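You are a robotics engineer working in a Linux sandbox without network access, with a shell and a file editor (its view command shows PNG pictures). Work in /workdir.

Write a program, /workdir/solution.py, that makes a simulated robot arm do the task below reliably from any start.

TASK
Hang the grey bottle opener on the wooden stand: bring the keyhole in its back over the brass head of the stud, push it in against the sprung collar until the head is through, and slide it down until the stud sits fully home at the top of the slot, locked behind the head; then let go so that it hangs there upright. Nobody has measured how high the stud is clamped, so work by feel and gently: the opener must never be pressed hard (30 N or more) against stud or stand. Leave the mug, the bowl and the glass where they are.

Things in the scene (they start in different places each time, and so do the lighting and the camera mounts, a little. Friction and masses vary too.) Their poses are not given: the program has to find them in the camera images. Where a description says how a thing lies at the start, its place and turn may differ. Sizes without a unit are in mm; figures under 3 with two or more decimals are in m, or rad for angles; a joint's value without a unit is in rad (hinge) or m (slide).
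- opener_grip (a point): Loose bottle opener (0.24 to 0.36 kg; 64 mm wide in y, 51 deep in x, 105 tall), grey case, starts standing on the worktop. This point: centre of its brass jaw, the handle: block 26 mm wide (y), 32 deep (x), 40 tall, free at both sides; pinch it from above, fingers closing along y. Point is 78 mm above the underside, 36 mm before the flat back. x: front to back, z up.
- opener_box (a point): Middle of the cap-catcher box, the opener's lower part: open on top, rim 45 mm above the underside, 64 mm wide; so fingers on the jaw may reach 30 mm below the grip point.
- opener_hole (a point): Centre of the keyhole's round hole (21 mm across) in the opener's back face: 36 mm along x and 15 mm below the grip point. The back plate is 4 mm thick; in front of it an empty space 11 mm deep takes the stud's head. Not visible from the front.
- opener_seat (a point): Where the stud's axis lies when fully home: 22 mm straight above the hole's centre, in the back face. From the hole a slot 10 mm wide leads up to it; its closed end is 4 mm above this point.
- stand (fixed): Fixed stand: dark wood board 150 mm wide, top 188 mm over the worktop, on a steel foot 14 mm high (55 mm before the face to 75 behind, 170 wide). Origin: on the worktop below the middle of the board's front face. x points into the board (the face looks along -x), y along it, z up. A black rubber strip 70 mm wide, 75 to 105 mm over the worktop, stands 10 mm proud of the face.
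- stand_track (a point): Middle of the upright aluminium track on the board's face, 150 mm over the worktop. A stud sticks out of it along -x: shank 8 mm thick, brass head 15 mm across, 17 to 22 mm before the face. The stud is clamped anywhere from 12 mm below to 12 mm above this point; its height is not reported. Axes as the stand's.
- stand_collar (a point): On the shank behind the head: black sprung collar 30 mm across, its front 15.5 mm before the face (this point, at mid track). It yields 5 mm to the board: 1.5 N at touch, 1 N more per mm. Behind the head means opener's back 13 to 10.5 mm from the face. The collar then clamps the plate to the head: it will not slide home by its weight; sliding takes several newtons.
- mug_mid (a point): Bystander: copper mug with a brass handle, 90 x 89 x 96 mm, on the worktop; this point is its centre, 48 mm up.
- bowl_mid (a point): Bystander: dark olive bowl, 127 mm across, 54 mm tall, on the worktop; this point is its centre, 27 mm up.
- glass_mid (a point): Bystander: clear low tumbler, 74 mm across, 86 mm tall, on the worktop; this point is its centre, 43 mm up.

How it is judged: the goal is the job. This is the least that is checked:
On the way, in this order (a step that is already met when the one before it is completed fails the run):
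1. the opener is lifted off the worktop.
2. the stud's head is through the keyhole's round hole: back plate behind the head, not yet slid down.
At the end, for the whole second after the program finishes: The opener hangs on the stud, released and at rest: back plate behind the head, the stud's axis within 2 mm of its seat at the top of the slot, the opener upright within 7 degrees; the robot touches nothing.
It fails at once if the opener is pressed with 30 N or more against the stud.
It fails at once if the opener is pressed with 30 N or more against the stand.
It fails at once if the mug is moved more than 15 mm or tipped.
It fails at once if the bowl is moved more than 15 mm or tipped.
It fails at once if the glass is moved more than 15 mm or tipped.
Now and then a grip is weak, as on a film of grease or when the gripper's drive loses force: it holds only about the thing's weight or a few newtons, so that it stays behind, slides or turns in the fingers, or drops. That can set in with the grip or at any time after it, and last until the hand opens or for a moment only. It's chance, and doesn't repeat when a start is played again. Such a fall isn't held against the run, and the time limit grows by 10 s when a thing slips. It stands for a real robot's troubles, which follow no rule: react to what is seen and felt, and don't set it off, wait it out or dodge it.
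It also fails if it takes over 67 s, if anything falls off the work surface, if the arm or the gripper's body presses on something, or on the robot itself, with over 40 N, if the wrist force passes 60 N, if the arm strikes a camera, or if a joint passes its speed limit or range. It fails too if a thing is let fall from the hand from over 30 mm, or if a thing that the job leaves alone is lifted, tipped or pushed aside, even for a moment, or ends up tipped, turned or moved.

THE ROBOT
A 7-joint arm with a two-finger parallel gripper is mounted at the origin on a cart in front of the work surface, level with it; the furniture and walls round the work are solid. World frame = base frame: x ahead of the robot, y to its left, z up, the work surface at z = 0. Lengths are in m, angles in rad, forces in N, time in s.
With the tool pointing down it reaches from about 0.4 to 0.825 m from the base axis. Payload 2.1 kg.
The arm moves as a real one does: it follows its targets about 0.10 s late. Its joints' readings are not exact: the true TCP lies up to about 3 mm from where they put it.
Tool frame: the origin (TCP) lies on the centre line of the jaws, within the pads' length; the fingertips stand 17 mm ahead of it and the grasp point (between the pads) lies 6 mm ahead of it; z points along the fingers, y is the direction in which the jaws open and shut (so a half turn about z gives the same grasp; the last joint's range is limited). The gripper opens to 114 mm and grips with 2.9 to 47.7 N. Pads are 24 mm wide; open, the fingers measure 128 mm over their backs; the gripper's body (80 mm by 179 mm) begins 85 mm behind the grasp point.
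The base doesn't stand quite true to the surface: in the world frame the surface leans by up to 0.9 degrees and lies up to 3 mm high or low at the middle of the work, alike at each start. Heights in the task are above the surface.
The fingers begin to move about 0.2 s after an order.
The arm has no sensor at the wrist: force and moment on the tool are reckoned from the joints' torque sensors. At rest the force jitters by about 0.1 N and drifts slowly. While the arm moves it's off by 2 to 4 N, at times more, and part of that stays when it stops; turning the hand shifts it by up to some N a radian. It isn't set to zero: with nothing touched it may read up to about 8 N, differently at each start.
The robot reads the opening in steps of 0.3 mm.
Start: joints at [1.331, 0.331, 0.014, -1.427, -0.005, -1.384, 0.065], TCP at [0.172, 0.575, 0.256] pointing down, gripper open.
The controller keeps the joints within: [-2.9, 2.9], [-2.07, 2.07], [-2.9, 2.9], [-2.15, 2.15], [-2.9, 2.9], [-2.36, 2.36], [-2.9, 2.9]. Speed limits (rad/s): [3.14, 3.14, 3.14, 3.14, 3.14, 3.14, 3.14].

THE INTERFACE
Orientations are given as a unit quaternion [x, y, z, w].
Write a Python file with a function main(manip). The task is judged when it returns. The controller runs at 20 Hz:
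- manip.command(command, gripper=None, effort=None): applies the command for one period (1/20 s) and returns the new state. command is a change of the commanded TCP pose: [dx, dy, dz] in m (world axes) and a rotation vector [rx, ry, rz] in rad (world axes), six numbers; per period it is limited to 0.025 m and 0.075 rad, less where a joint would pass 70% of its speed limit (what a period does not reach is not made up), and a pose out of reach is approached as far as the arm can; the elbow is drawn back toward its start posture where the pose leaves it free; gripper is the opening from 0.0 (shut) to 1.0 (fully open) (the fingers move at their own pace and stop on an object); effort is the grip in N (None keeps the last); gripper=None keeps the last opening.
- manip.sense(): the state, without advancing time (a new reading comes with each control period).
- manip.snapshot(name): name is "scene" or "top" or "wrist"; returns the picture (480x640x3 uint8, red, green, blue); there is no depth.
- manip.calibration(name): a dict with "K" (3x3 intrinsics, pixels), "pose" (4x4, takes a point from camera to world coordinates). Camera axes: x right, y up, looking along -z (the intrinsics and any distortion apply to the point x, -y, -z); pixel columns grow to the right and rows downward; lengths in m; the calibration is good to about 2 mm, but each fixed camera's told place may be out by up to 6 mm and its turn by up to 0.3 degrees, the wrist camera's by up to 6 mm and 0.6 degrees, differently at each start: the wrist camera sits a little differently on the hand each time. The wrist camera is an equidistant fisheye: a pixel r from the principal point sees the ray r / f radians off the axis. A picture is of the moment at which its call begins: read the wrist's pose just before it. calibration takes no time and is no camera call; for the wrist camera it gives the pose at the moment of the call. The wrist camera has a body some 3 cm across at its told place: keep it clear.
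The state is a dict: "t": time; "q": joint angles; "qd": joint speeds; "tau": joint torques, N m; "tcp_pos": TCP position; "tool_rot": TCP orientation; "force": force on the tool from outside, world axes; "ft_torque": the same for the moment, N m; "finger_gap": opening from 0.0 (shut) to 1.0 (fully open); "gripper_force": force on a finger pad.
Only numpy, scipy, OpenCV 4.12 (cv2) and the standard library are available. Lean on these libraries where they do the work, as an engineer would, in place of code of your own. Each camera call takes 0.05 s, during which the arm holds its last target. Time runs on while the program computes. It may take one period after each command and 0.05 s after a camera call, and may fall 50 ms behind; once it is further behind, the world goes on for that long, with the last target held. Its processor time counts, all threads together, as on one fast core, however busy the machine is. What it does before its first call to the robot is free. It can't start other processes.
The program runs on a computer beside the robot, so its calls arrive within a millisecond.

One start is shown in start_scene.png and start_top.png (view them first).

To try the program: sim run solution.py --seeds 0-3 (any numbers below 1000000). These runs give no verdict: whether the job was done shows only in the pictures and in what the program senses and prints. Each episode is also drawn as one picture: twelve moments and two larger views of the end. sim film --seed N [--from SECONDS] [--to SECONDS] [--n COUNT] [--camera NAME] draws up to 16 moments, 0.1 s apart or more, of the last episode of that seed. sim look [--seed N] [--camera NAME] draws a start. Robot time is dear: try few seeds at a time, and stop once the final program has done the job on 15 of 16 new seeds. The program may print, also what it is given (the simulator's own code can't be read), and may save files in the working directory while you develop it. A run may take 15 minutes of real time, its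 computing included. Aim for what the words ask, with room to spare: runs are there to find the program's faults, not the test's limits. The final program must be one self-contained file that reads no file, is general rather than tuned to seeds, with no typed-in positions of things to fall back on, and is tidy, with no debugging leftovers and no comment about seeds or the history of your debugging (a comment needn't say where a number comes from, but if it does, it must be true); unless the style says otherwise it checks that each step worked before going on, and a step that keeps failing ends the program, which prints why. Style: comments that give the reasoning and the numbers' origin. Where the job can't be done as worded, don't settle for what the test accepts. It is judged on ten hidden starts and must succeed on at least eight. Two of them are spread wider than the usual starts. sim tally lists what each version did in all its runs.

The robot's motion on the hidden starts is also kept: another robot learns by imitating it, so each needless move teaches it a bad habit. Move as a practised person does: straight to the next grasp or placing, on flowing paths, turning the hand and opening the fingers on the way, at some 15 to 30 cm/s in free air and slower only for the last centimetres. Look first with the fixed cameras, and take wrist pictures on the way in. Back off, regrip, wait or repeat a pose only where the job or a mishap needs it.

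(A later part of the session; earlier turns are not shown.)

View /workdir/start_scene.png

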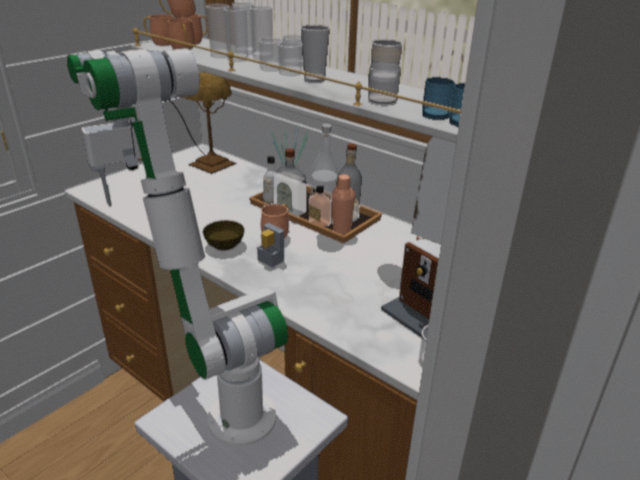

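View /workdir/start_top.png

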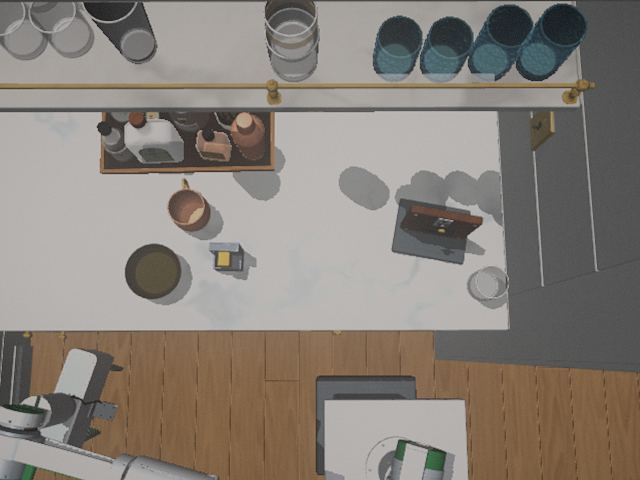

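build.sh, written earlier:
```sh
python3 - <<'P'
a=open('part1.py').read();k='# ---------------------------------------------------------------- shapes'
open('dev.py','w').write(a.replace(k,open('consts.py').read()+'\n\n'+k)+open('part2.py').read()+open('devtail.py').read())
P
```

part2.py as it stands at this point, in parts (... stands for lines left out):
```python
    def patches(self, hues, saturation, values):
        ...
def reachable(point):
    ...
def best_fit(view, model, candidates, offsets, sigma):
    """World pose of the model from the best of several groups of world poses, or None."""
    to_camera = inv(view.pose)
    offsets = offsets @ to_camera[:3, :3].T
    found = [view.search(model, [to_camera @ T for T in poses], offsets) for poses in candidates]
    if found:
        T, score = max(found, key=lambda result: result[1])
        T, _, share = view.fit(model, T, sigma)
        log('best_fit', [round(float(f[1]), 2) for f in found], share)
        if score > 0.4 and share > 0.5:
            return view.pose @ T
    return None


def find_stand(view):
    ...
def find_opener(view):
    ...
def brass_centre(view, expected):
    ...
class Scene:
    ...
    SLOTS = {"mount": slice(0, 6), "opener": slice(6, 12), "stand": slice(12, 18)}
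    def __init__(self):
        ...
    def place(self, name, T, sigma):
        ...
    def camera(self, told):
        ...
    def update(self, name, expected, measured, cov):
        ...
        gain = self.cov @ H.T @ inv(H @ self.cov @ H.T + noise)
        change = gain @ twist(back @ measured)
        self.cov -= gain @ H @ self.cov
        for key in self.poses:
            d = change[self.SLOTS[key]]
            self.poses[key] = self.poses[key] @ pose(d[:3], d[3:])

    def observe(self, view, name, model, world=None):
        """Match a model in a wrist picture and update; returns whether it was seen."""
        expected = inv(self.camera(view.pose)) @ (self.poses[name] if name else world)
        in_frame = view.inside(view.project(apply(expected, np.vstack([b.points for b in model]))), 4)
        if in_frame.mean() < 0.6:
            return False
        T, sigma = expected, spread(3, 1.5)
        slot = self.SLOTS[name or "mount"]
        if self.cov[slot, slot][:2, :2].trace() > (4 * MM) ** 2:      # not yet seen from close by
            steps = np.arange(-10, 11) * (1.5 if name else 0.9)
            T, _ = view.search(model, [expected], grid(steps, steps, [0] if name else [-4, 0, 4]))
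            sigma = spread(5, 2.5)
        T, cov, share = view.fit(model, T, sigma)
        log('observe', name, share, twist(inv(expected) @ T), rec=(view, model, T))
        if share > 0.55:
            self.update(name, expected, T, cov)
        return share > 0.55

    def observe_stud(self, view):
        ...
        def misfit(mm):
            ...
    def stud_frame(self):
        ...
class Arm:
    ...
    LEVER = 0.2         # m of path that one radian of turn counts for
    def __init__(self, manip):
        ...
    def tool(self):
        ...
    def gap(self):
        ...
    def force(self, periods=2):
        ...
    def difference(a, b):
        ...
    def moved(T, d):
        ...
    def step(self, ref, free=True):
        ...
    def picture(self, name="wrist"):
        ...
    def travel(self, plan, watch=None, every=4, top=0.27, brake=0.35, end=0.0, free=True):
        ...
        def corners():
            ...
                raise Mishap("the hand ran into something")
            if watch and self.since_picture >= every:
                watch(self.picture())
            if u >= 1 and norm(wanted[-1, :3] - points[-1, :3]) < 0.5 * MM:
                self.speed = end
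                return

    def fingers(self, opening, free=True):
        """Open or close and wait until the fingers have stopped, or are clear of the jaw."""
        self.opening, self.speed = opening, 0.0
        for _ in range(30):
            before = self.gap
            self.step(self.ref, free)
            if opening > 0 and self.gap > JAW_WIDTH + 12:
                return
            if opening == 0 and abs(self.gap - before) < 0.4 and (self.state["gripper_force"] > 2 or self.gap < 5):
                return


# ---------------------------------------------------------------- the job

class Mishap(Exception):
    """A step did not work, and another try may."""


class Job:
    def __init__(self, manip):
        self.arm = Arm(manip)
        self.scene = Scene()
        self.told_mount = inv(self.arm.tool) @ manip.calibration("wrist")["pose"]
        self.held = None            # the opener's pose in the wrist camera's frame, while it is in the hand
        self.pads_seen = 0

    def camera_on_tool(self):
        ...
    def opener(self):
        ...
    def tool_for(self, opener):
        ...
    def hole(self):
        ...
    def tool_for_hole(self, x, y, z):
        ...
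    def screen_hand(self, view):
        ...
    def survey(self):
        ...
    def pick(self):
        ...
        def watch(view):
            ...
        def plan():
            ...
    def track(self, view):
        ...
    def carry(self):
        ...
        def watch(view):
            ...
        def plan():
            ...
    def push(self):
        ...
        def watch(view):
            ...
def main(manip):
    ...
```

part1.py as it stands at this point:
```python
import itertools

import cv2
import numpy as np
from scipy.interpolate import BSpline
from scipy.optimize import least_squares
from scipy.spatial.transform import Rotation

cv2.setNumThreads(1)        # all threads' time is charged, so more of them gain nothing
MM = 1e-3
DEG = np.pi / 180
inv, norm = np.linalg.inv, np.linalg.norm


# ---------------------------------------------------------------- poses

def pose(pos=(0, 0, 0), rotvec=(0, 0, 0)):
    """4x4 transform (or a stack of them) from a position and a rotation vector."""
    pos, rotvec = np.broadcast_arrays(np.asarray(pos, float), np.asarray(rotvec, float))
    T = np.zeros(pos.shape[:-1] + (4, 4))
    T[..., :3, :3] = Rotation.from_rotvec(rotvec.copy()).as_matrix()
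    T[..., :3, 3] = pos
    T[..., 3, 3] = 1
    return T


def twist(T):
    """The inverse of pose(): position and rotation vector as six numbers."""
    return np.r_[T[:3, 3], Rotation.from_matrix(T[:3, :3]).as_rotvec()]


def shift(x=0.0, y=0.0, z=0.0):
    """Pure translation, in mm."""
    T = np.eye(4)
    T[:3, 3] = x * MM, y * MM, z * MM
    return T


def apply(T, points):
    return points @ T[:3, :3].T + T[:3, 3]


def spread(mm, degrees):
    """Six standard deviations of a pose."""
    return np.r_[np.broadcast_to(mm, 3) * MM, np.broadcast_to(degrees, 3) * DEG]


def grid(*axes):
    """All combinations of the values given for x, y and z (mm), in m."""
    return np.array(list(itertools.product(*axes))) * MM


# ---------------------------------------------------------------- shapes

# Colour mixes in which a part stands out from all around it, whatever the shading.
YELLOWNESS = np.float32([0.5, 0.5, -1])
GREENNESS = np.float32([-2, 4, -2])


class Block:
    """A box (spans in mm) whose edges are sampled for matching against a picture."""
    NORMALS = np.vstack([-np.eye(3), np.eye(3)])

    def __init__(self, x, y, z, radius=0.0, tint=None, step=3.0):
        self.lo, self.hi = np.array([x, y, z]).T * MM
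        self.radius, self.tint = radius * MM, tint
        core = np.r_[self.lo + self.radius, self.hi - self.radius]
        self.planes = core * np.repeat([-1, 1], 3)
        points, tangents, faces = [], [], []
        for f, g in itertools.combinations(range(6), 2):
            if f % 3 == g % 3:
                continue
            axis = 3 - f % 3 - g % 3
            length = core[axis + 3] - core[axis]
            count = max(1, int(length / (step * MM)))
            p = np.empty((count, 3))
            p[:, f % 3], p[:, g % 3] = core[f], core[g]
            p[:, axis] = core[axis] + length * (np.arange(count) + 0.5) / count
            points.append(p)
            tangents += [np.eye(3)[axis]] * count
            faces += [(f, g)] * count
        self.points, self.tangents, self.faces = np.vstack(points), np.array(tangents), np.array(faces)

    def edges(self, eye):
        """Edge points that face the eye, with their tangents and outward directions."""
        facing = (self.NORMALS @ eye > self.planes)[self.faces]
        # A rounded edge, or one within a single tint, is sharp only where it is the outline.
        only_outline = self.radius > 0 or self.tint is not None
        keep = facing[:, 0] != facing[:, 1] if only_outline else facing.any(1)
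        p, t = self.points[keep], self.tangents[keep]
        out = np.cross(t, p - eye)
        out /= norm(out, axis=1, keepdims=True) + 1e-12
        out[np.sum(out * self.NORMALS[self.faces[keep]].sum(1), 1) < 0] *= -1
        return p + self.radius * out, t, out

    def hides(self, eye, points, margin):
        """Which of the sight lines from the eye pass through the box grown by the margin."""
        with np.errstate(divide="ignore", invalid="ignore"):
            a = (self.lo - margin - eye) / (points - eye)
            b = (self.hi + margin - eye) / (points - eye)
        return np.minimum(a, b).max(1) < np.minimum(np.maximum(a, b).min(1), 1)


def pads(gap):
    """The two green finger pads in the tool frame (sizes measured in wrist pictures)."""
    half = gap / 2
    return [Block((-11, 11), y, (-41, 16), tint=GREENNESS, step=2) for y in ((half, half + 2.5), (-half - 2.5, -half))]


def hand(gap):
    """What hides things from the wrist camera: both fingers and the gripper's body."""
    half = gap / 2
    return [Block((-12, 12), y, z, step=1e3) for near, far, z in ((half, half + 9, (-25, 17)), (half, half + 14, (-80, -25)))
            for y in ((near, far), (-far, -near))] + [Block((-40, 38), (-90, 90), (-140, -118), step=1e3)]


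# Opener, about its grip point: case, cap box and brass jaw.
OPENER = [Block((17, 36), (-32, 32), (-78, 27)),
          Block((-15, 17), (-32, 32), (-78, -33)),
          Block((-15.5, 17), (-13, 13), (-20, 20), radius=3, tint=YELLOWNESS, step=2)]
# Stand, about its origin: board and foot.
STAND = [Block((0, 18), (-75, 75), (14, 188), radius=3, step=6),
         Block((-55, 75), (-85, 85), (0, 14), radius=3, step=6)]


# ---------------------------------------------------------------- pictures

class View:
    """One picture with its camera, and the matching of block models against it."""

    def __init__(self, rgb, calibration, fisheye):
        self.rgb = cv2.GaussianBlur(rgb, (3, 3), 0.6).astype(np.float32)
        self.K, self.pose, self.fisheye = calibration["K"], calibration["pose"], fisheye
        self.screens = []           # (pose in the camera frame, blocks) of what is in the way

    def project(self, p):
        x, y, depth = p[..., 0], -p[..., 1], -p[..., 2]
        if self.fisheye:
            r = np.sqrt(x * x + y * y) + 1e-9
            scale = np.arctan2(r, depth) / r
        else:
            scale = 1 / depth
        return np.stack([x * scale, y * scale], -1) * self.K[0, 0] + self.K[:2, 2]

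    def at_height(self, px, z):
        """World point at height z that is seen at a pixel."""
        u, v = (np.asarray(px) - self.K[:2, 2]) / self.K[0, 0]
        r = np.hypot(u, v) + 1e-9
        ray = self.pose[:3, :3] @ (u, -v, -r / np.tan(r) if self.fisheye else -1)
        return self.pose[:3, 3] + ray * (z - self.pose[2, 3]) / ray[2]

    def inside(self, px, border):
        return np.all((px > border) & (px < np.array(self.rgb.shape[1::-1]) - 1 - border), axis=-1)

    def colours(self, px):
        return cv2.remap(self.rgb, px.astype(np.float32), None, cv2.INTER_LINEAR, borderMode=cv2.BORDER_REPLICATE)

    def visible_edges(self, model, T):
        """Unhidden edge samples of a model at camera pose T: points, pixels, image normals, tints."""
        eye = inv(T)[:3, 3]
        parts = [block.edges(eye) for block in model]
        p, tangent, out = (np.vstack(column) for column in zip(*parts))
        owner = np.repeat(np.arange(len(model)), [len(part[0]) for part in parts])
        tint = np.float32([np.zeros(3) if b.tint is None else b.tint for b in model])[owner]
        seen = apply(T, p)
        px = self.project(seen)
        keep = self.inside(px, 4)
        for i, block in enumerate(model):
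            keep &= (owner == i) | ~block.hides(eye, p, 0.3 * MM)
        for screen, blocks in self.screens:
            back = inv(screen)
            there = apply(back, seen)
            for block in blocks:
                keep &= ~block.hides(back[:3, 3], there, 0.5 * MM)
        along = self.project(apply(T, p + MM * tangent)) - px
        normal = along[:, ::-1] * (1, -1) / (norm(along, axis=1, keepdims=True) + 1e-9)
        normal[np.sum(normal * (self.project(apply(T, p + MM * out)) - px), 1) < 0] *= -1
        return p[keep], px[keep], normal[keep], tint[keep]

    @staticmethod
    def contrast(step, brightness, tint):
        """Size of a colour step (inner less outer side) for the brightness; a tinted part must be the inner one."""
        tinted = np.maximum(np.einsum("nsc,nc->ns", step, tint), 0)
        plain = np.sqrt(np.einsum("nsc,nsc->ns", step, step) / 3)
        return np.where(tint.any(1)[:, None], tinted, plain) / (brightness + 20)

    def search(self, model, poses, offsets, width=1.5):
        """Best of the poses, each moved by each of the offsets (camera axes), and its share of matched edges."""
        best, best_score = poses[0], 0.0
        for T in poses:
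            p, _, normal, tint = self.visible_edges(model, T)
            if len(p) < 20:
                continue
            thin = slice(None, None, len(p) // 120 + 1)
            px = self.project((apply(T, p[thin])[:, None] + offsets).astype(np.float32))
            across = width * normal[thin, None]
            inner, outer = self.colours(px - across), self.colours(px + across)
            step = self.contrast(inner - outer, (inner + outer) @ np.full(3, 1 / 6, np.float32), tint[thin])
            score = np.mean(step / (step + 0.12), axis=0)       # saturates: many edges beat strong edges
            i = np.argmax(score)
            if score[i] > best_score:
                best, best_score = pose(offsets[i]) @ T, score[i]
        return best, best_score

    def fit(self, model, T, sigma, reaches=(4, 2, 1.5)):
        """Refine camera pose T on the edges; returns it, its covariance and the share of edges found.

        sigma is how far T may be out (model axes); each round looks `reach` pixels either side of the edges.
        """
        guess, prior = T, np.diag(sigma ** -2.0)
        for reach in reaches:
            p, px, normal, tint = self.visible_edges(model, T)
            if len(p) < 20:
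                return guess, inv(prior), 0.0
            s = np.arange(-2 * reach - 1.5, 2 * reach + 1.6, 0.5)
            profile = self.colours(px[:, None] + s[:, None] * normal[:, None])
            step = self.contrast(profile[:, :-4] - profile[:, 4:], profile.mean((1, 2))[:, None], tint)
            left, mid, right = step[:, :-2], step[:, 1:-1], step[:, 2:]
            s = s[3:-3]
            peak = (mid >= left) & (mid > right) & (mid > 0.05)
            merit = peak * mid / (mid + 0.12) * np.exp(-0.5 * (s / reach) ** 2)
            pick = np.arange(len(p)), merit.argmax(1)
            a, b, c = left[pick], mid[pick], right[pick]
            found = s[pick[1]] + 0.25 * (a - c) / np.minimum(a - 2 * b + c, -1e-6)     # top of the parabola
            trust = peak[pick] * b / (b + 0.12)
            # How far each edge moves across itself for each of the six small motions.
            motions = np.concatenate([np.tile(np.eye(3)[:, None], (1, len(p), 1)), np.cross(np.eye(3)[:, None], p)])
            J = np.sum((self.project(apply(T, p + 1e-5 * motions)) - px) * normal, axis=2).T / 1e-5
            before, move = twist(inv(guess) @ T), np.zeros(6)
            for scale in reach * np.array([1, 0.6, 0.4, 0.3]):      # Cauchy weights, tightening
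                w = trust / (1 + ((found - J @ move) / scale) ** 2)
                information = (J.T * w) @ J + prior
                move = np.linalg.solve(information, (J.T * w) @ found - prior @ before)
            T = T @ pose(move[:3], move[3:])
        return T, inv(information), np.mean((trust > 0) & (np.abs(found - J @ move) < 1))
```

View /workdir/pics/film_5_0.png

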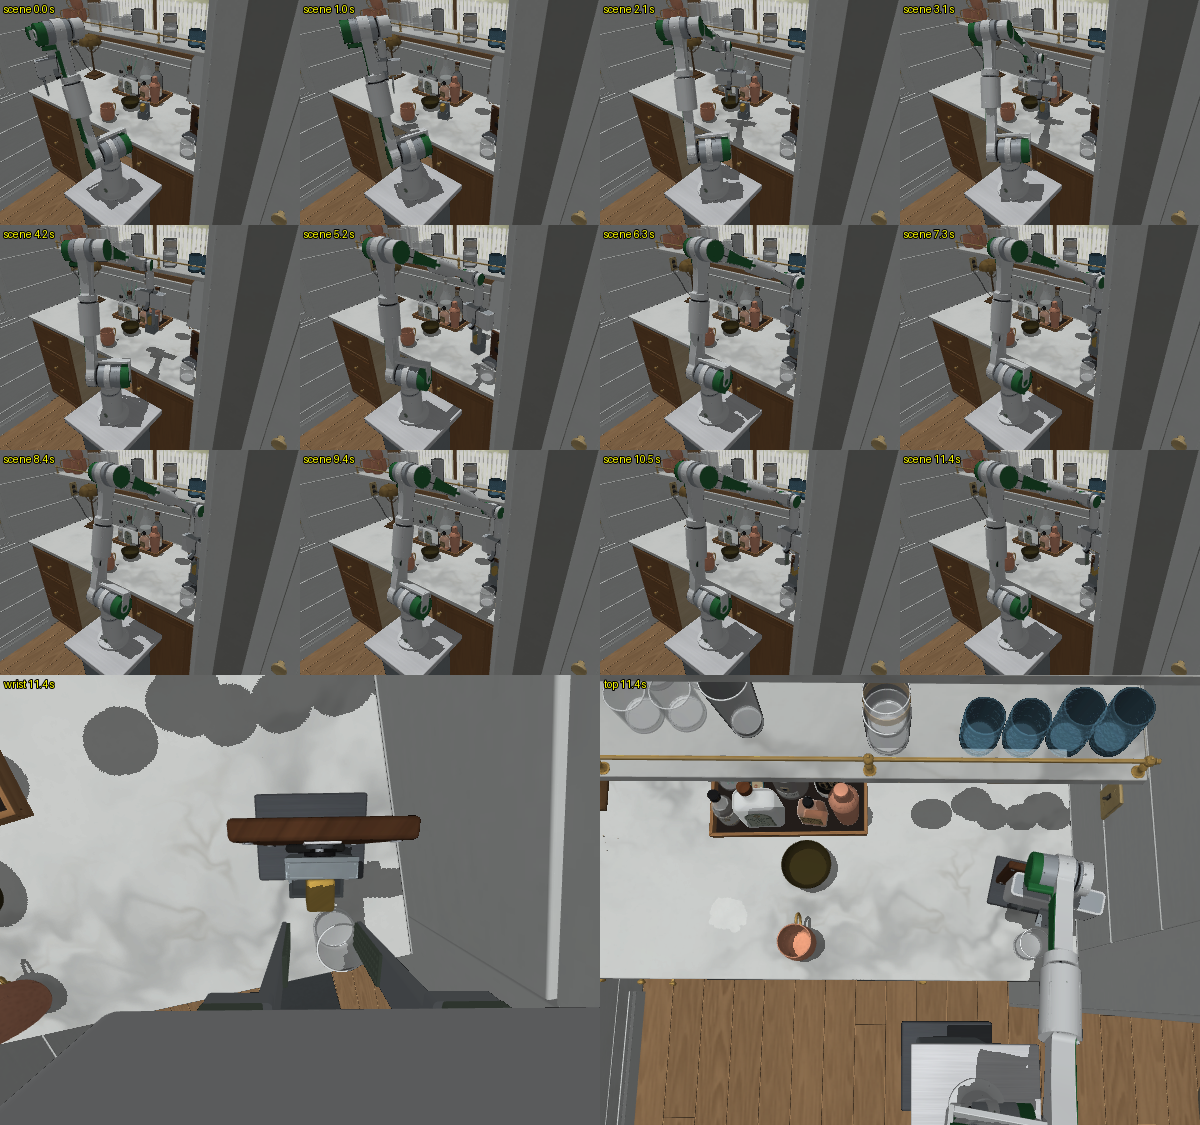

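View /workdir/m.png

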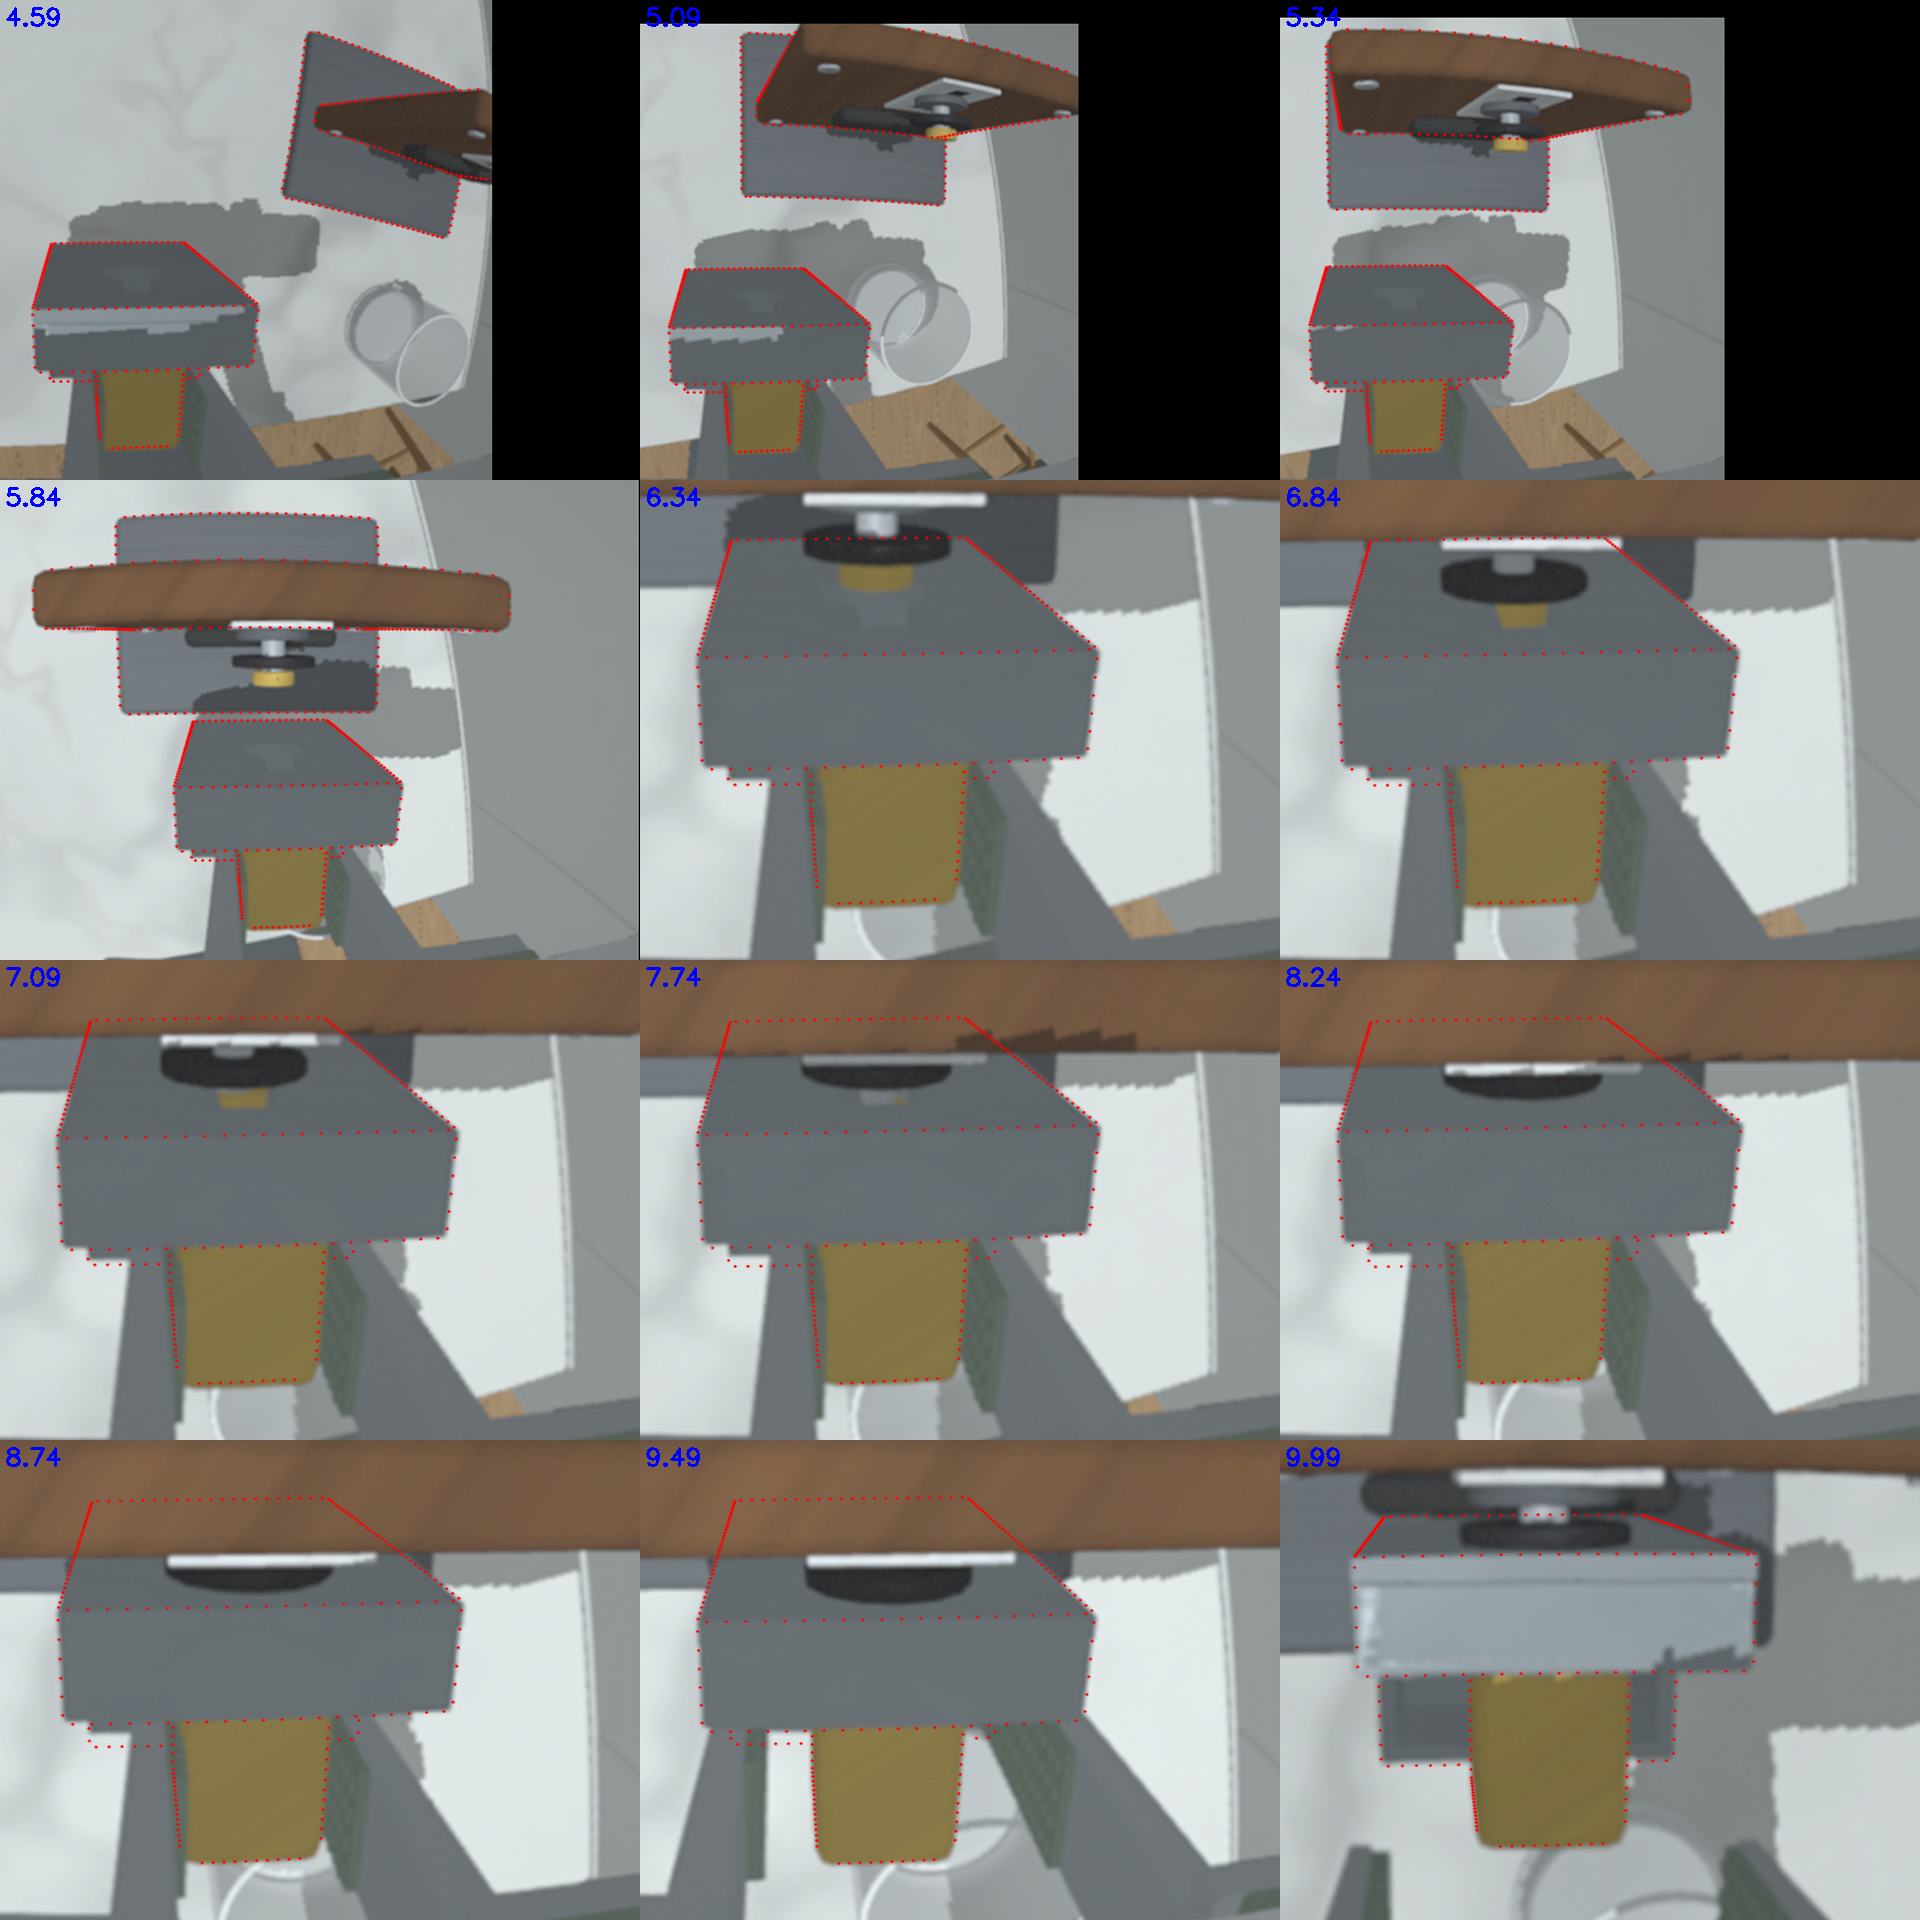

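```bash
cd /workdir; python3 - <<'E'
s=open('part2.py').read()
s=s[:s.index('# ---------------------------------------------------------------- the job')]
s=s.replace('''        if score > 0.4 and share > 0.5:''','''        if score > 0.45 and share > 0.55:''')
s=s.replace('''    def observe(self, view, name, model, world=None):''','''    def doubt(self, name, sigma):
        """The thing may have moved since it was last seen."""
        self.place(name, self.poses[name], sigma)

    def observe(self, view, name, model, world=None):''')
s+='''# ---------------------------------------------------------------- the job

class Mishap(Exception):
    """A step did not work, and another try may."""


class Job:
    def __init__(self, manip):
        self.arm = Arm(manip)
        self.scene = Scene()
        self.told_mount = inv(self.arm.tool) @ manip.calibration("wrist")["pose"]
        self.pads_seen = 0
        self.overview = None        # the top camera's picture of the start
        self.picked_from = None     # where the opener last stood
        self.held = None            # its pose in the wrist camera's frame, while it is in the hand
        self.held_cov = None
        self.gripped = None         # that pose when the fingers closed
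        self.unseen = 0
        self.rest = None            # the force read with the opener hanging free just before the stud

    # -- where things are

    def camera_on_tool(self):
        return self.scene.camera(self.told_mount)

    def opener(self):
        if self.held is None:
            return self.scene.poses["opener"]
        return self.arm.tool @ self.camera_on_tool() @ self.held

    def hole(self):
        """The keyhole's centre from the stud's root, mm; x is minus the back's distance from the face."""
        return (inv(self.scene.stud_frame()) @ self.opener() @ HOLE)[:3, 3] / MM

    def on_stud(self):
        """The head is inside the opener and the shank is in the slot, which begins 5 mm down."""
        x, y, z = self.hole()
        return x > -15 and abs(y) < 4 and -26 < z < -5

    def tool_for(self, opener):
        """Tool pose that brings the held opener to a world pose."""
        return opener @ inv(self.camera_on_tool() @ self.held)

    def tool_for_hole(self, x, y, z):
        return self.tool_for(self.scene.stud_frame() @ shift(x, y, z) @ inv(HOLE))

    def felt(self):
        """Force on the held opener in the stand's axes."""
        return (self.arm.force() - self.rest) @ self.scene.poses["stand"][:3, :3]

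    def slip(self):
        """How far the opener has slid (mm) and turned (degrees) in the fingers."""
        d = twist(inv(self.gripped) @ self.held)
        return norm(d[:3]) / MM, norm(d[3:]) / DEG

    # -- looking

    def screen(self, view, blocks, world=None):
        """Leave out the edges that the hand hides, or the blocks (the held opener, if no pose is given)."""
        other = self.held if world is None else inv(self.scene.camera(view.pose)) @ world
        view.screens = [(inv(self.camera_on_tool()), hand(view.gap)), (other, blocks)]

    def see_opener(self, view):
        self.screen(view, STAND_SCREEN, self.scene.poses["stand"])
        return self.scene.observe(view, "opener", OPENER)

    def track(self, view):
        """Follow the opener in the fingers."""
        if self.arm.gap < JAW_WIDTH - 4:
            raise Mishap("the opener has left the fingers")
        self.screen(view, STAND_SCREEN, self.scene.poses["stand"])
        T, cov, share = view.fit(OPENER, self.held, spread(2, 1.5))
        if share < 0.65:
            # Between flat pads it can only slide along them and turn about their normal.
            slides = grid(np.arange(-9, 10, 1.5), [0], np.arange(-28, 17, 2)) @ self.gripped[:3, :3].T
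            turns = [self.gripped @ pose(rotvec=(0, a * DEG, 0)) for a in range(-21, 22, 3)]
            other = view.fit(OPENER, view.search(OPENER, turns, slides)[0], spread(3, 2))
            if other[2] > share + 0.08:
                T, cov, share = other
        log('track', share, twist(inv(self.gripped) @ T), np.sqrt(np.diag(cov)), self.arm.state['gripper_force'], rec=(view, OPENER, T))
        self.unseen = 0 if share > 0.45 else self.unseen + 1
        if self.unseen > 2:
            raise Mishap("the opener cannot be seen in the fingers")
        if not self.unseen:
            # Average the pictures while it sits still; believe the newest one when it has moved.
            d = twist(inv(self.held) @ T)
            self.held_cov = self.held_cov + np.diag(spread(0.2, 0.15) ** 2)
            if d @ np.linalg.solve(self.held_cov + cov, d) > 25:
                self.held_cov += np.diag(spread(5, 5) ** 2)
            gain = self.held_cov @ inv(self.held_cov + cov)
            self.held_cov -= gain @ self.held_cov
            self.held = self.held @ pose(*np.split(gain @ d, 2))

    def check_grip(self, mm, degrees):
        slid, turned = self.slip()
        if slid > mm or turned > degrees:
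            raise Mishap("the opener slid %.0f mm and turned %.0f degrees in the fingers" % (slid, turned))

    # -- the steps

    def survey(self):
        """Find stand and opener in the top camera, to within its calibration of some 10 mm."""
        for _ in range(3):
            self.overview = self.arm.picture("top")
            found = {"stand": find_stand(self.overview), "opener": find_opener(self.overview)}
            missing = [name for name, T in found.items() if T is None]
            if not missing:
                for name, T in found.items():
                    log('survey', name, twist(T))
                    self.scene.place(name, T, spread((7, 7, 4), (0.7, 0.7, 3)))
                return
        raise Stop("the top camera shows no " + " and no ".join(missing))

    def pick(self):
        """Come down on the jaw, correcting the aim with wrist pictures, and pinch it."""
        scene, arm = self.scene, self.arm
        start = arm.ref
        away = inv(scene.poses["opener"] @ GRASP) @ start
        seen = []

        def watch(view):
            if self.pads_seen < 3 and abs(view.gap - OPEN_GAP) < 1:
                self.pads_seen += scene.observe(view, None, pads(view.gap), view.tool)
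            seen.append(self.see_opener(view))
            if norm((scene.poses["opener"] @ GRASP - view.tool)[:3, 3]) < 0.06 and len(seen) > 3 and not any(seen):
                raise Mishap("the wrist camera does not find the opener where it was expected")

        def plan():
            grasp = scene.poses["opener"] @ GRASP
            if norm(away[:2, 3]) < 8 * MM and norm(twist(away)[3:]) < 20 * DEG:
                return [grasp]      # the fingers are already over the jaw
            # The fingertips clear the case 46 mm above the grasp; 110 lets the spline round the corner.
            above = shift(z=110) @ grasp
            rise = above[2, 3] - start[2, 3]
            return [pose((0, 0, rise)) @ start] * (rise > 0.03) + [above, grasp]

        arm.opening = OPEN_GAP
        arm.travel(plan, watch)
        log('at grasp', twist(inv(scene.poses["opener"] @ GRASP) @ arm.tool), twist(scene.poses['mount']), twist(scene.poses['opener']))
        if not self.on_stud():
            self.picked_from = scene.poses["opener"]
        arm.close()
        if abs(arm.gap - JAW_WIDTH) > 3:
            raise Mishap("the fingers closed to %.0f mm, not on the jaw" % arm.gap)
        # The pads centre and square the jaw, so that is the first guess of how it sits.
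        sits = twist(GRASP @ inv(arm.tool) @ scene.poses["opener"]) * (1, 0, 1, 0, 1, 0)
        self.held = self.gripped = inv(GRASP @ self.camera_on_tool()) @ pose(sits[:3], sits[3:])
        self.held_cov, self.unseen = np.diag(spread(1.5, 1) ** 2), 0
        self.track(arm.picture())
        self.gripped = self.held

    def carry(self):
        """Lift the opener and swing it round to just before the stud, measuring stand and stud on the way."""
        scene, arm = self.scene, self.arm
        start = arm.ref
        x, side, _ = self.hole()
        # Right under the stud (after a fall) it must come out before it goes up.
        out = min(0, -45 - x) if abs(side) < 60 and x < 0 else 0

        def watch(view):
            self.track(view)
            self.check_grip(6, 7)
            self.screen(view, OPENER)
            if scene.observe(view, "stand", STAND):
                scene.observe_stud(view)

        def plan():
            # The hole is 63 mm over the underside, which passes over mug and glass with room to spare.
            high = 63 + CARRY_HEIGHT - scene.stud[2] / MM
            lifted = shift(*scene.poses["stand"][:3, 0] * out) @ shift(z=CARRY_HEIGHT + 10) @ start
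            # From 110 mm out the camera, which rides 37 mm ahead of the opener's back, sees the stud at a slant.
            return [lifted, self.tool_for_hole(-110, 0.3 * side, high), self.tool_for_hole(-50, 0, 0.5 * high),
                    self.tool_for_hole(-34, 0, 0), self.tool_for_hole(STANDOFF, 0, 0)]

        arm.travel(plan, watch, brake=0.15, end=0.02)
        self.rest = arm.force(4)

    def creep(self, aim, free):
        """One period of slow motion of the keyhole to aim, with a look at the grip every few periods."""
        self.arm.step(self.tool_for_hole(*aim), free)
        if self.arm.since_picture >= 4:
            self.track(self.arm.picture())
        log('creep', np.array(aim), self.hole(), self.felt())

    def push_in(self):
        """Push the hole over the head and against the collar; if the head meets the plate, feel for the hole."""
        for y, z in PROBES:
            x = STANDOFF
            while True:
                depth = self.hole()[0]
                x += 1.0 if depth < -14 else 0.6        # mm a period
                self.creep((x, y, z), free=depth < -22)
                depth, push = self.hole()[0], -self.felt()[0]
                # Once on the head the opener cannot fall, and the fingers' sides can push the case.
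                self.check_grip(*((6, 7) if depth < -20.5 else (14, 20)))
                if depth > PUSHED_IN - 0.4 or (depth > -14 and push > COLLAR_STOP):
                    # The head is through, so the stud is within the hole's 3 mm of play of this spot.
                    self.scene.stud += np.array([0, y, z]) * MM
                    return x
                if push > (BLOCKED if depth < -17 else COLLAR_STOP + 2) or x > 0:
                    break
            log('!', 'blocked', depth, push)
            self.arm.speed = 0.0
            self.arm.travel(lambda: [self.tool_for_hole(STANDOFF, y, z)], self.track, top=0.05, free=False)
        raise Mishap("the head did not go through the hole anywhere along the track")

    def slide_home(self, x):
        """Slide down with the collar held in, until the slot's end is felt; x is the depth aimed at so far."""
        y, z = 0.0, self.hole()[2]
        heights, drags = [], []
        while True:
            (depth, _, height), (push, sideways, drag) = self.hole(), self.felt() * (-1, 1, 1)
            heights.append(height)
            drags.append(drag)
            stopped = len(heights) > 4 and heights[-3] - height < 0.45
            usual = np.median(drags[-12:])
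            if stopped and (drag > SLIDE_LIMIT or (height < 3 - SLOT and drag > max(usual, 0) + END_STOP)):
                break
            if z < -SLOT - 10 or drag > SLIDE_LIMIT + 5:
                break
            # The arm gives about 0.3 mm per newton, so the aim has to lead the depth that is wanted.
            x += np.clip(0.2 * (PUSHED_IN - depth), -0.3, 0.3) if push < COLLAR_STOP else -0.2
            y += 0.05 * (sideways - np.clip(sideways, -3, 3))       # let the slot's sides steer
            z -= 1.3 if height > 5 - SLOT else 0.6                  # mm a period
            self.creep((x, y, z), free=False)
            self.check_grip(*((8, 8) if self.on_stud() else (14, 20)))
        log('!', 'stop', height, drag, usual, depth, push)
        if abs(height + SLOT) > 3.5:
            raise Mishap("the slide stopped %.0f mm down" % -height)
        # The slot's end tells the stud's height better than any picture.
        self.scene.stud[2] += (height + SLOT) * MM

    def let_go(self):
        """Take the load off and open the fingers."""
        self.scene.place("opener", self.opener(), spread(3, 3))
        self.held = None
        self.arm.ref = self.arm.tool
        self.arm.open()

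    def withdraw(self):
        """Leave upward and away from the board, checking on the way that the opener hangs home."""
        scene, start = self.scene, self.arm.ref
        clear = shift(*scene.poses["stand"][:3, 0] * -25) @ shift(z=60) @ start
        seen = []
        self.arm.travel(lambda: [clear], lambda view: seen.append(self.see_opener(view)))
        _, y, z = self.hole()
        lean = np.arccos(min(1, scene.poses["opener"][:3, 2] @ scene.poses["stand"][:3, 2])) / DEG
        log('hung', self.hole(), lean, seen)
        if not (any(seen) and self.on_stud() and z < 2 - SLOT and lean < 6):
            raise Mishap("once let go, the opener was not seen hanging home")

    # -- mishaps

    def free_place(self):
        """The nearest spot of bare worktop on the way back to where the opener was picked up."""
        here = (inv(self.picked_from) @ self.opener())[:3, 3] * (1, 1, 0)
        view = self.overview
        grey = cv2.GaussianBlur(view.rgb.min(2), (0, 0), 0.8)
        # Anything standing there is dark, coloured or, like the glass, has edges; marble has only soft veins.
        busy = (cv2.morphologyEx(grey, cv2.MORPH_GRADIENT, np.ones((3, 3))) > 10) | (grey < 90)
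        for share in np.linspace(1, 0.1, 10):
            place = self.picked_from @ pose(here * share)
            px = view.project(apply(inv(view.pose) @ place, grid(range(-40, 61, 2), range(-56, 57, 2), [-78])))
            if view.inside(px, 1).all() and not busy[tuple(np.round(px[:, ::-1]).astype(int).T)].any():
                return place
        return self.picked_from

    def set_down(self):
        """Stand the held opener on the worktop, by way of backing it off the stud if it is there."""
        arm = self.arm
        x, y, z = self.hole()
        if x > -35 and abs(y) < 60 and z > -30:
            # Back along the slot, if it had started down it, so that the head comes out by the hole.
            if x > -20 and z < -2:
                arm.travel(lambda: [self.tool_for_hole(PUSHED_IN + 2, 0, 0)], self.track, top=0.03, free=False)
            arm.travel(lambda: [self.tool_for_hole(-40, y, max(z, 0) if x > -20 else z)], self.track, top=0.1, free=False)
        place = self.free_place()
        here = (inv(place) @ self.opener())[:3, 3] / MM
        corners = [shift(z=max(here[2], CARRY_HEIGHT)) @ self.opener() @ shift(z=-here[2])] * 0
        if norm(here[:2]) > 10:
            corners += [place @ shift(z=here[2])] * 2
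        log('!', 'set down', here)
        arm.travel(lambda: [self.tool_for(T) for T in corners + [place @ shift(z=-0.5)]], self.track, top=0.2)

    def find_again(self):
        """Look for a loose opener: where it was last seen, then all round, then from further off."""
        scene, arm = self.scene, self.arm
        for _ in range(3):
            view = arm.picture()
            scene.doubt("opener", spread(6, 4))
            if self.see_opener(view) and (self.on_stud() or abs((inv(self.picked_from) @ self.opener())[2, 3]) < 0.005):
                return
            view.pose = scene.camera(view.pose)
            T = find_opener(view)
            if T is None:
                T = find_opener(arm.picture("top"))
            if T is not None:
                scene.place("opener", T, spread((7, 7, 8), (2, 2, 3)))
                return
            start = arm.ref
            aside = (self.picked_from[:3, 3] - start[:3, 3]) * (0.6, 0.6, 0)
            higher = pose((0, 0, LOOKOUT_HEIGHT - start[2, 3])) @ start
            arm.travel(lambda: [higher, pose(aside) @ higher])
        raise Stop("the opener is not to be found standing or hanging")

    def recover(self):
        """Get back to a known state: the opener at rest, on the worktop or the stud, and the hand open."""
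        arm = self.arm
        arm.halt()
        if self.held is not None:
            try:
                self.track(arm.picture())
                if not self.on_stud() and (inv(self.picked_from) @ self.opener())[2, 3] > 3 * MM:
                    self.set_down()
            except Mishap as mishap:
                log('!', 'while recovering', mishap)
                print("While setting it down:", mishap)
                arm.halt()
            self.let_go()
        else:
            arm.open()
        self.find_again()
        log('!', 'found', twist(self.opener()), self.hole())

    def attempt(self):
        self.pick()
        if self.on_stud():
            self.rest = self.arm.force(1)
            aim = self.hole()[0]
        else:
            self.carry()
            aim = self.push_in()
        self.slide_home(aim)
        self.let_go()
        self.withdraw()


def main(manip):
    job = Job(manip)
    try:
        job.survey()
        for tries_left in reversed(range(TRIES)):
            try:
                job.attempt()
                print("The opener hangs on the stud.")
                return
            except Mishap as mishap:
                log('!', 'mishap', mishap)
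                print("Mishap:", mishap)
                job.recover()
        raise Stop("%d tries have failed" % TRIES)
    except (Stop, Mishap) as reason:
        print("Giving up:", reason)
'''
s=s.replace('''class Job:
''','''class Stop(Exception):
    """Another try would not help."""


class Job:
''').replace("for tries_left in reversed(range(TRIES))","for _ in range(TRIES)")
s=s.replace('''        corners = [shift(z=max(here[2], CARRY_HEIGHT)) @ self.opener() @ shift(z=-here[2])] * 0
        if norm(here[:2]) > 10:
            corners += [place @ shift(z=here[2])] * 2
''','''        corners = [place @ shift(z=here[2])] if norm(here[:2]) > 5 else []
''')
a=s.index("    def fingers(");b=s.index("# ---------------------------------------------------------------- the job")
s=s[:a]+'''    def halt(self):
        """Drop what is left of a motion or a push: the reference goes to where the hand is."""
        self.speed = 0.0
        if norm(self.force() - self.force(8)) > 5:
            self.ref = self.tool

    def close(self):
        """Shut the fingers and wait until they press, or meet."""
        self.opening, self.speed = 0.0, 0.0
        for _ in range(30):
            before = self.gap
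            self.step(self.ref, free=self.gap > JAW_WIDTH + 8)
            if abs(self.gap - before) < 0.4 and (self.state["gripper_force"] > 2 or self.gap < 5):
                return

    def open(self):
        """Open the fingers and wait until they are clear of the jaw."""
        self.opening, self.speed = OPEN_GAP, 0.0
        for _ in range(30):
            self.step(self.ref, free=False)
            if self.gap > JAW_WIDTH + 12:
                return
        raise Stop("the fingers do not open")


'''+s[b:]
open('part2.py','w').write(s)
p=open('part1.py').read()
p=p.replace('''radius=3, step=6)]
''','''radius=3, step=6)]
# What hides the opener's back from above: board, and track with collar.
STAND_SCREEN = [STAND[0], Block((-3, 0), (-16, 16), (105, 180), step=1e3)]
''').replace("Block((-15, 17), (-32","Block((-14.5, 17), (-32").replace("(-15.5, 17)","(-16, 17)")
open('part1.py','w').write(p)
E
cat >> consts.py <<'E'
CARRY_HEIGHT = 115
LOOKOUT_HEIGHT = 0.27
STANDOFF = -27.0
PUSHED_IN = -11.6
SLOT = 22.0
BLOCKED = 6.0
COLLAR_STOP = 10.5
END_STOP = 4.5
SLIDE_LIMIT = 13.0
TRIES = 5
PROBES = [(0, 0), (0, 3.5), (0, -3.5), (3.5, 0), (-3.5, 0), (0, 7), (0, -7), (0, 11), (0, -11)]
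E
sh build.sh; sim run dev.py --seeds 1-4
```

```text
seed 1: ran (1.42 s, 0.07 s of it while the program computed)
  peaks (forces smoothed over 0.04 s; joint_speed as a share of its limit): {'wrist_N': 0.55, 'joint_speed': 0.01}
  printed:
    Traceback (most recent call last):
      File "/workdir/dev.py", line 922, in main
        try: _main(manip)
             ~~~~~^^^^^^^
      File "/workdir/dev.py", line 896, in main
        job.attempt()
        ~~~~~~~~~~~^^
      File "/workdir/dev.py", line 878, in attempt
        self.pick()
        ~~~~~~~~~^^
      File "/workdir/dev.py", line 692, in pick
        arm.travel(plan, watch)
        ~~~~~~~~~~^^^^^^^^^^^^^
      File "/workdir/dev.py", line 499, in travel
        points = corners()
      File "/workdir/dev.py", line 497, in corners
        return np.array([np.zeros(6)] + [self.difference(T, start) for T in plan()])
                                                                            ~~~~^^
      File "/workdir/dev.py", line 689, in plan
        return [pose((0, 0, rise)) @ start] * (rise > 0.03) + [above, grasp]
               ~~~~~~~~~~~~~~~~~~~~~~~~~~~~~^~~~~~~~~~~~~~~
    TypeError: can't multiply sequence by non-int of type 'numpy.bool'
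    
    0.1917
seed 2: ran (1.4 s, 0.05 s of it while the program computed)
  peaks (forces smoothed over 0.04 s; joint_speed as a share of its limit): {'wrist_N': 0.55, 'joint_speed': 0.01}
  printed:
    Traceback (most recent call last):
      File "/workdir/dev.py", line 922, in main
        try: _main(manip)
             ~~~~~^^^^^^^
      File "/workdir/dev.py", line 896, in main
        job.attempt()
        ~~~~~~~~~~~^^
      File "/workdir/dev.py", line 878, in attempt
        self.pick()
        ~~~~~~~~~^^
      File "/workdir/dev.py", line 692, in pick
        arm.travel(plan, watch)
        ~~~~~~~~~~^^^^^^^^^^^^^
      File "/workdir/dev.py", line 499, in travel
        points = corners()
      File "/workdir/dev.py", line 497, in corners
        return np.array([np.zeros(6)] + [self.difference(T, start) for T in plan()])
                                                                            ~~~~^^
      File "/workdir/dev.py", line 689, in plan
        return [pose((0, 0, rise)) @ start] * (rise > 0.03) + [above, grasp]
               ~~~~~~~~~~~~~~~~~~~~~~~~~~~~~^~~~~~~~~~~~~~~
    TypeError: can't multiply sequence by non-int of type 'numpy.bool'
    
    0.1844
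seed 3: ran (1.42 s, 0.07 s of it while the program computed)
  peaks (forces smoothed over 0.04 s; joint_speed as a share of its limit): {'wrist_N': 0.55, 'joint_speed': 0.01}
  printed:
    Traceback (most recent call last):
      File "/workdir/dev.py", line 922, in main
        try: _main(manip)
             ~~~~~^^^^^^^
      File "/workdir/dev.py", line 896, in main
        job.attempt()
        ~~~~~~~~~~~^^
      File "/workdir/dev.py", line 878, in attempt
        self.pick()
        ~~~~~~~~~^^
      File "/workdir/dev.py", line 692, in pick
        arm.travel(plan, watch)
        ~~~~~~~~~~^^^^^^^^^^^^^
      File "/workdir/dev.py", line 499, in travel
        points = corners()
      File "/workdir/dev.py", line 497, in corners
        return np.array([np.zeros(6)] + [self.difference(T, start) for T in plan()])
                                                                            ~~~~^^
      File "/workdir/dev.py", line 689, in plan
        return [pose((0, 0, rise)) @ start] * (rise > 0.03) + [above, grasp]
               ~~~~~~~~~~~~~~~~~~~~~~~~~~~~~^~~~~~~~~~~~~~~
    TypeError: can't multiply sequence by non-int of type 'numpy.bool'
    
    0.1840
seed 4: ran (1.41 s, 0.06 s of it while the program computed)
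  peaks (forces smoothed over 0.04 s; joint_speed as a share of its limit): {'wrist_N': 0.55, 'joint_speed': 0.01}
  printed:
    Traceback (most recent call last):
      File "/workdir/dev.py", line 922, in main
        try: _main(manip)
             ~~~~~^^^^^^^
      File "/workdir/dev.py", line 896, in main
        job.attempt()
        ~~~~~~~~~~~^^
      File "/workdir/dev.py", line 878, in attempt
        self.pick()
        ~~~~~~~~~^^
      File "/workdir/dev.py", line 692, in pick
        arm.travel(plan, watch)
        ~~~~~~~~~~^^^^^^^^^^^^^
      File "/workdir/dev.py", line 499, in travel
        points = corners()
      File "/workdir/dev.py", line 497, in corners
        return np.array([np.zeros(6)] + [self.difference(T, start) for T in plan()])
                                                                            ~~~~^^
      File "/workdir/dev.py", line 689, in plan
        return [pose((0, 0, rise)) @ start] * (rise > 0.03) + [above, grasp]
               ~~~~~~~~~~~~~~~~~~~~~~~~~~~~~^~~~~~~~~~~~~~~
    TypeError: can't multiply sequence by non-int of type 'numpy.bool'
    
    0.1899
4 run
```

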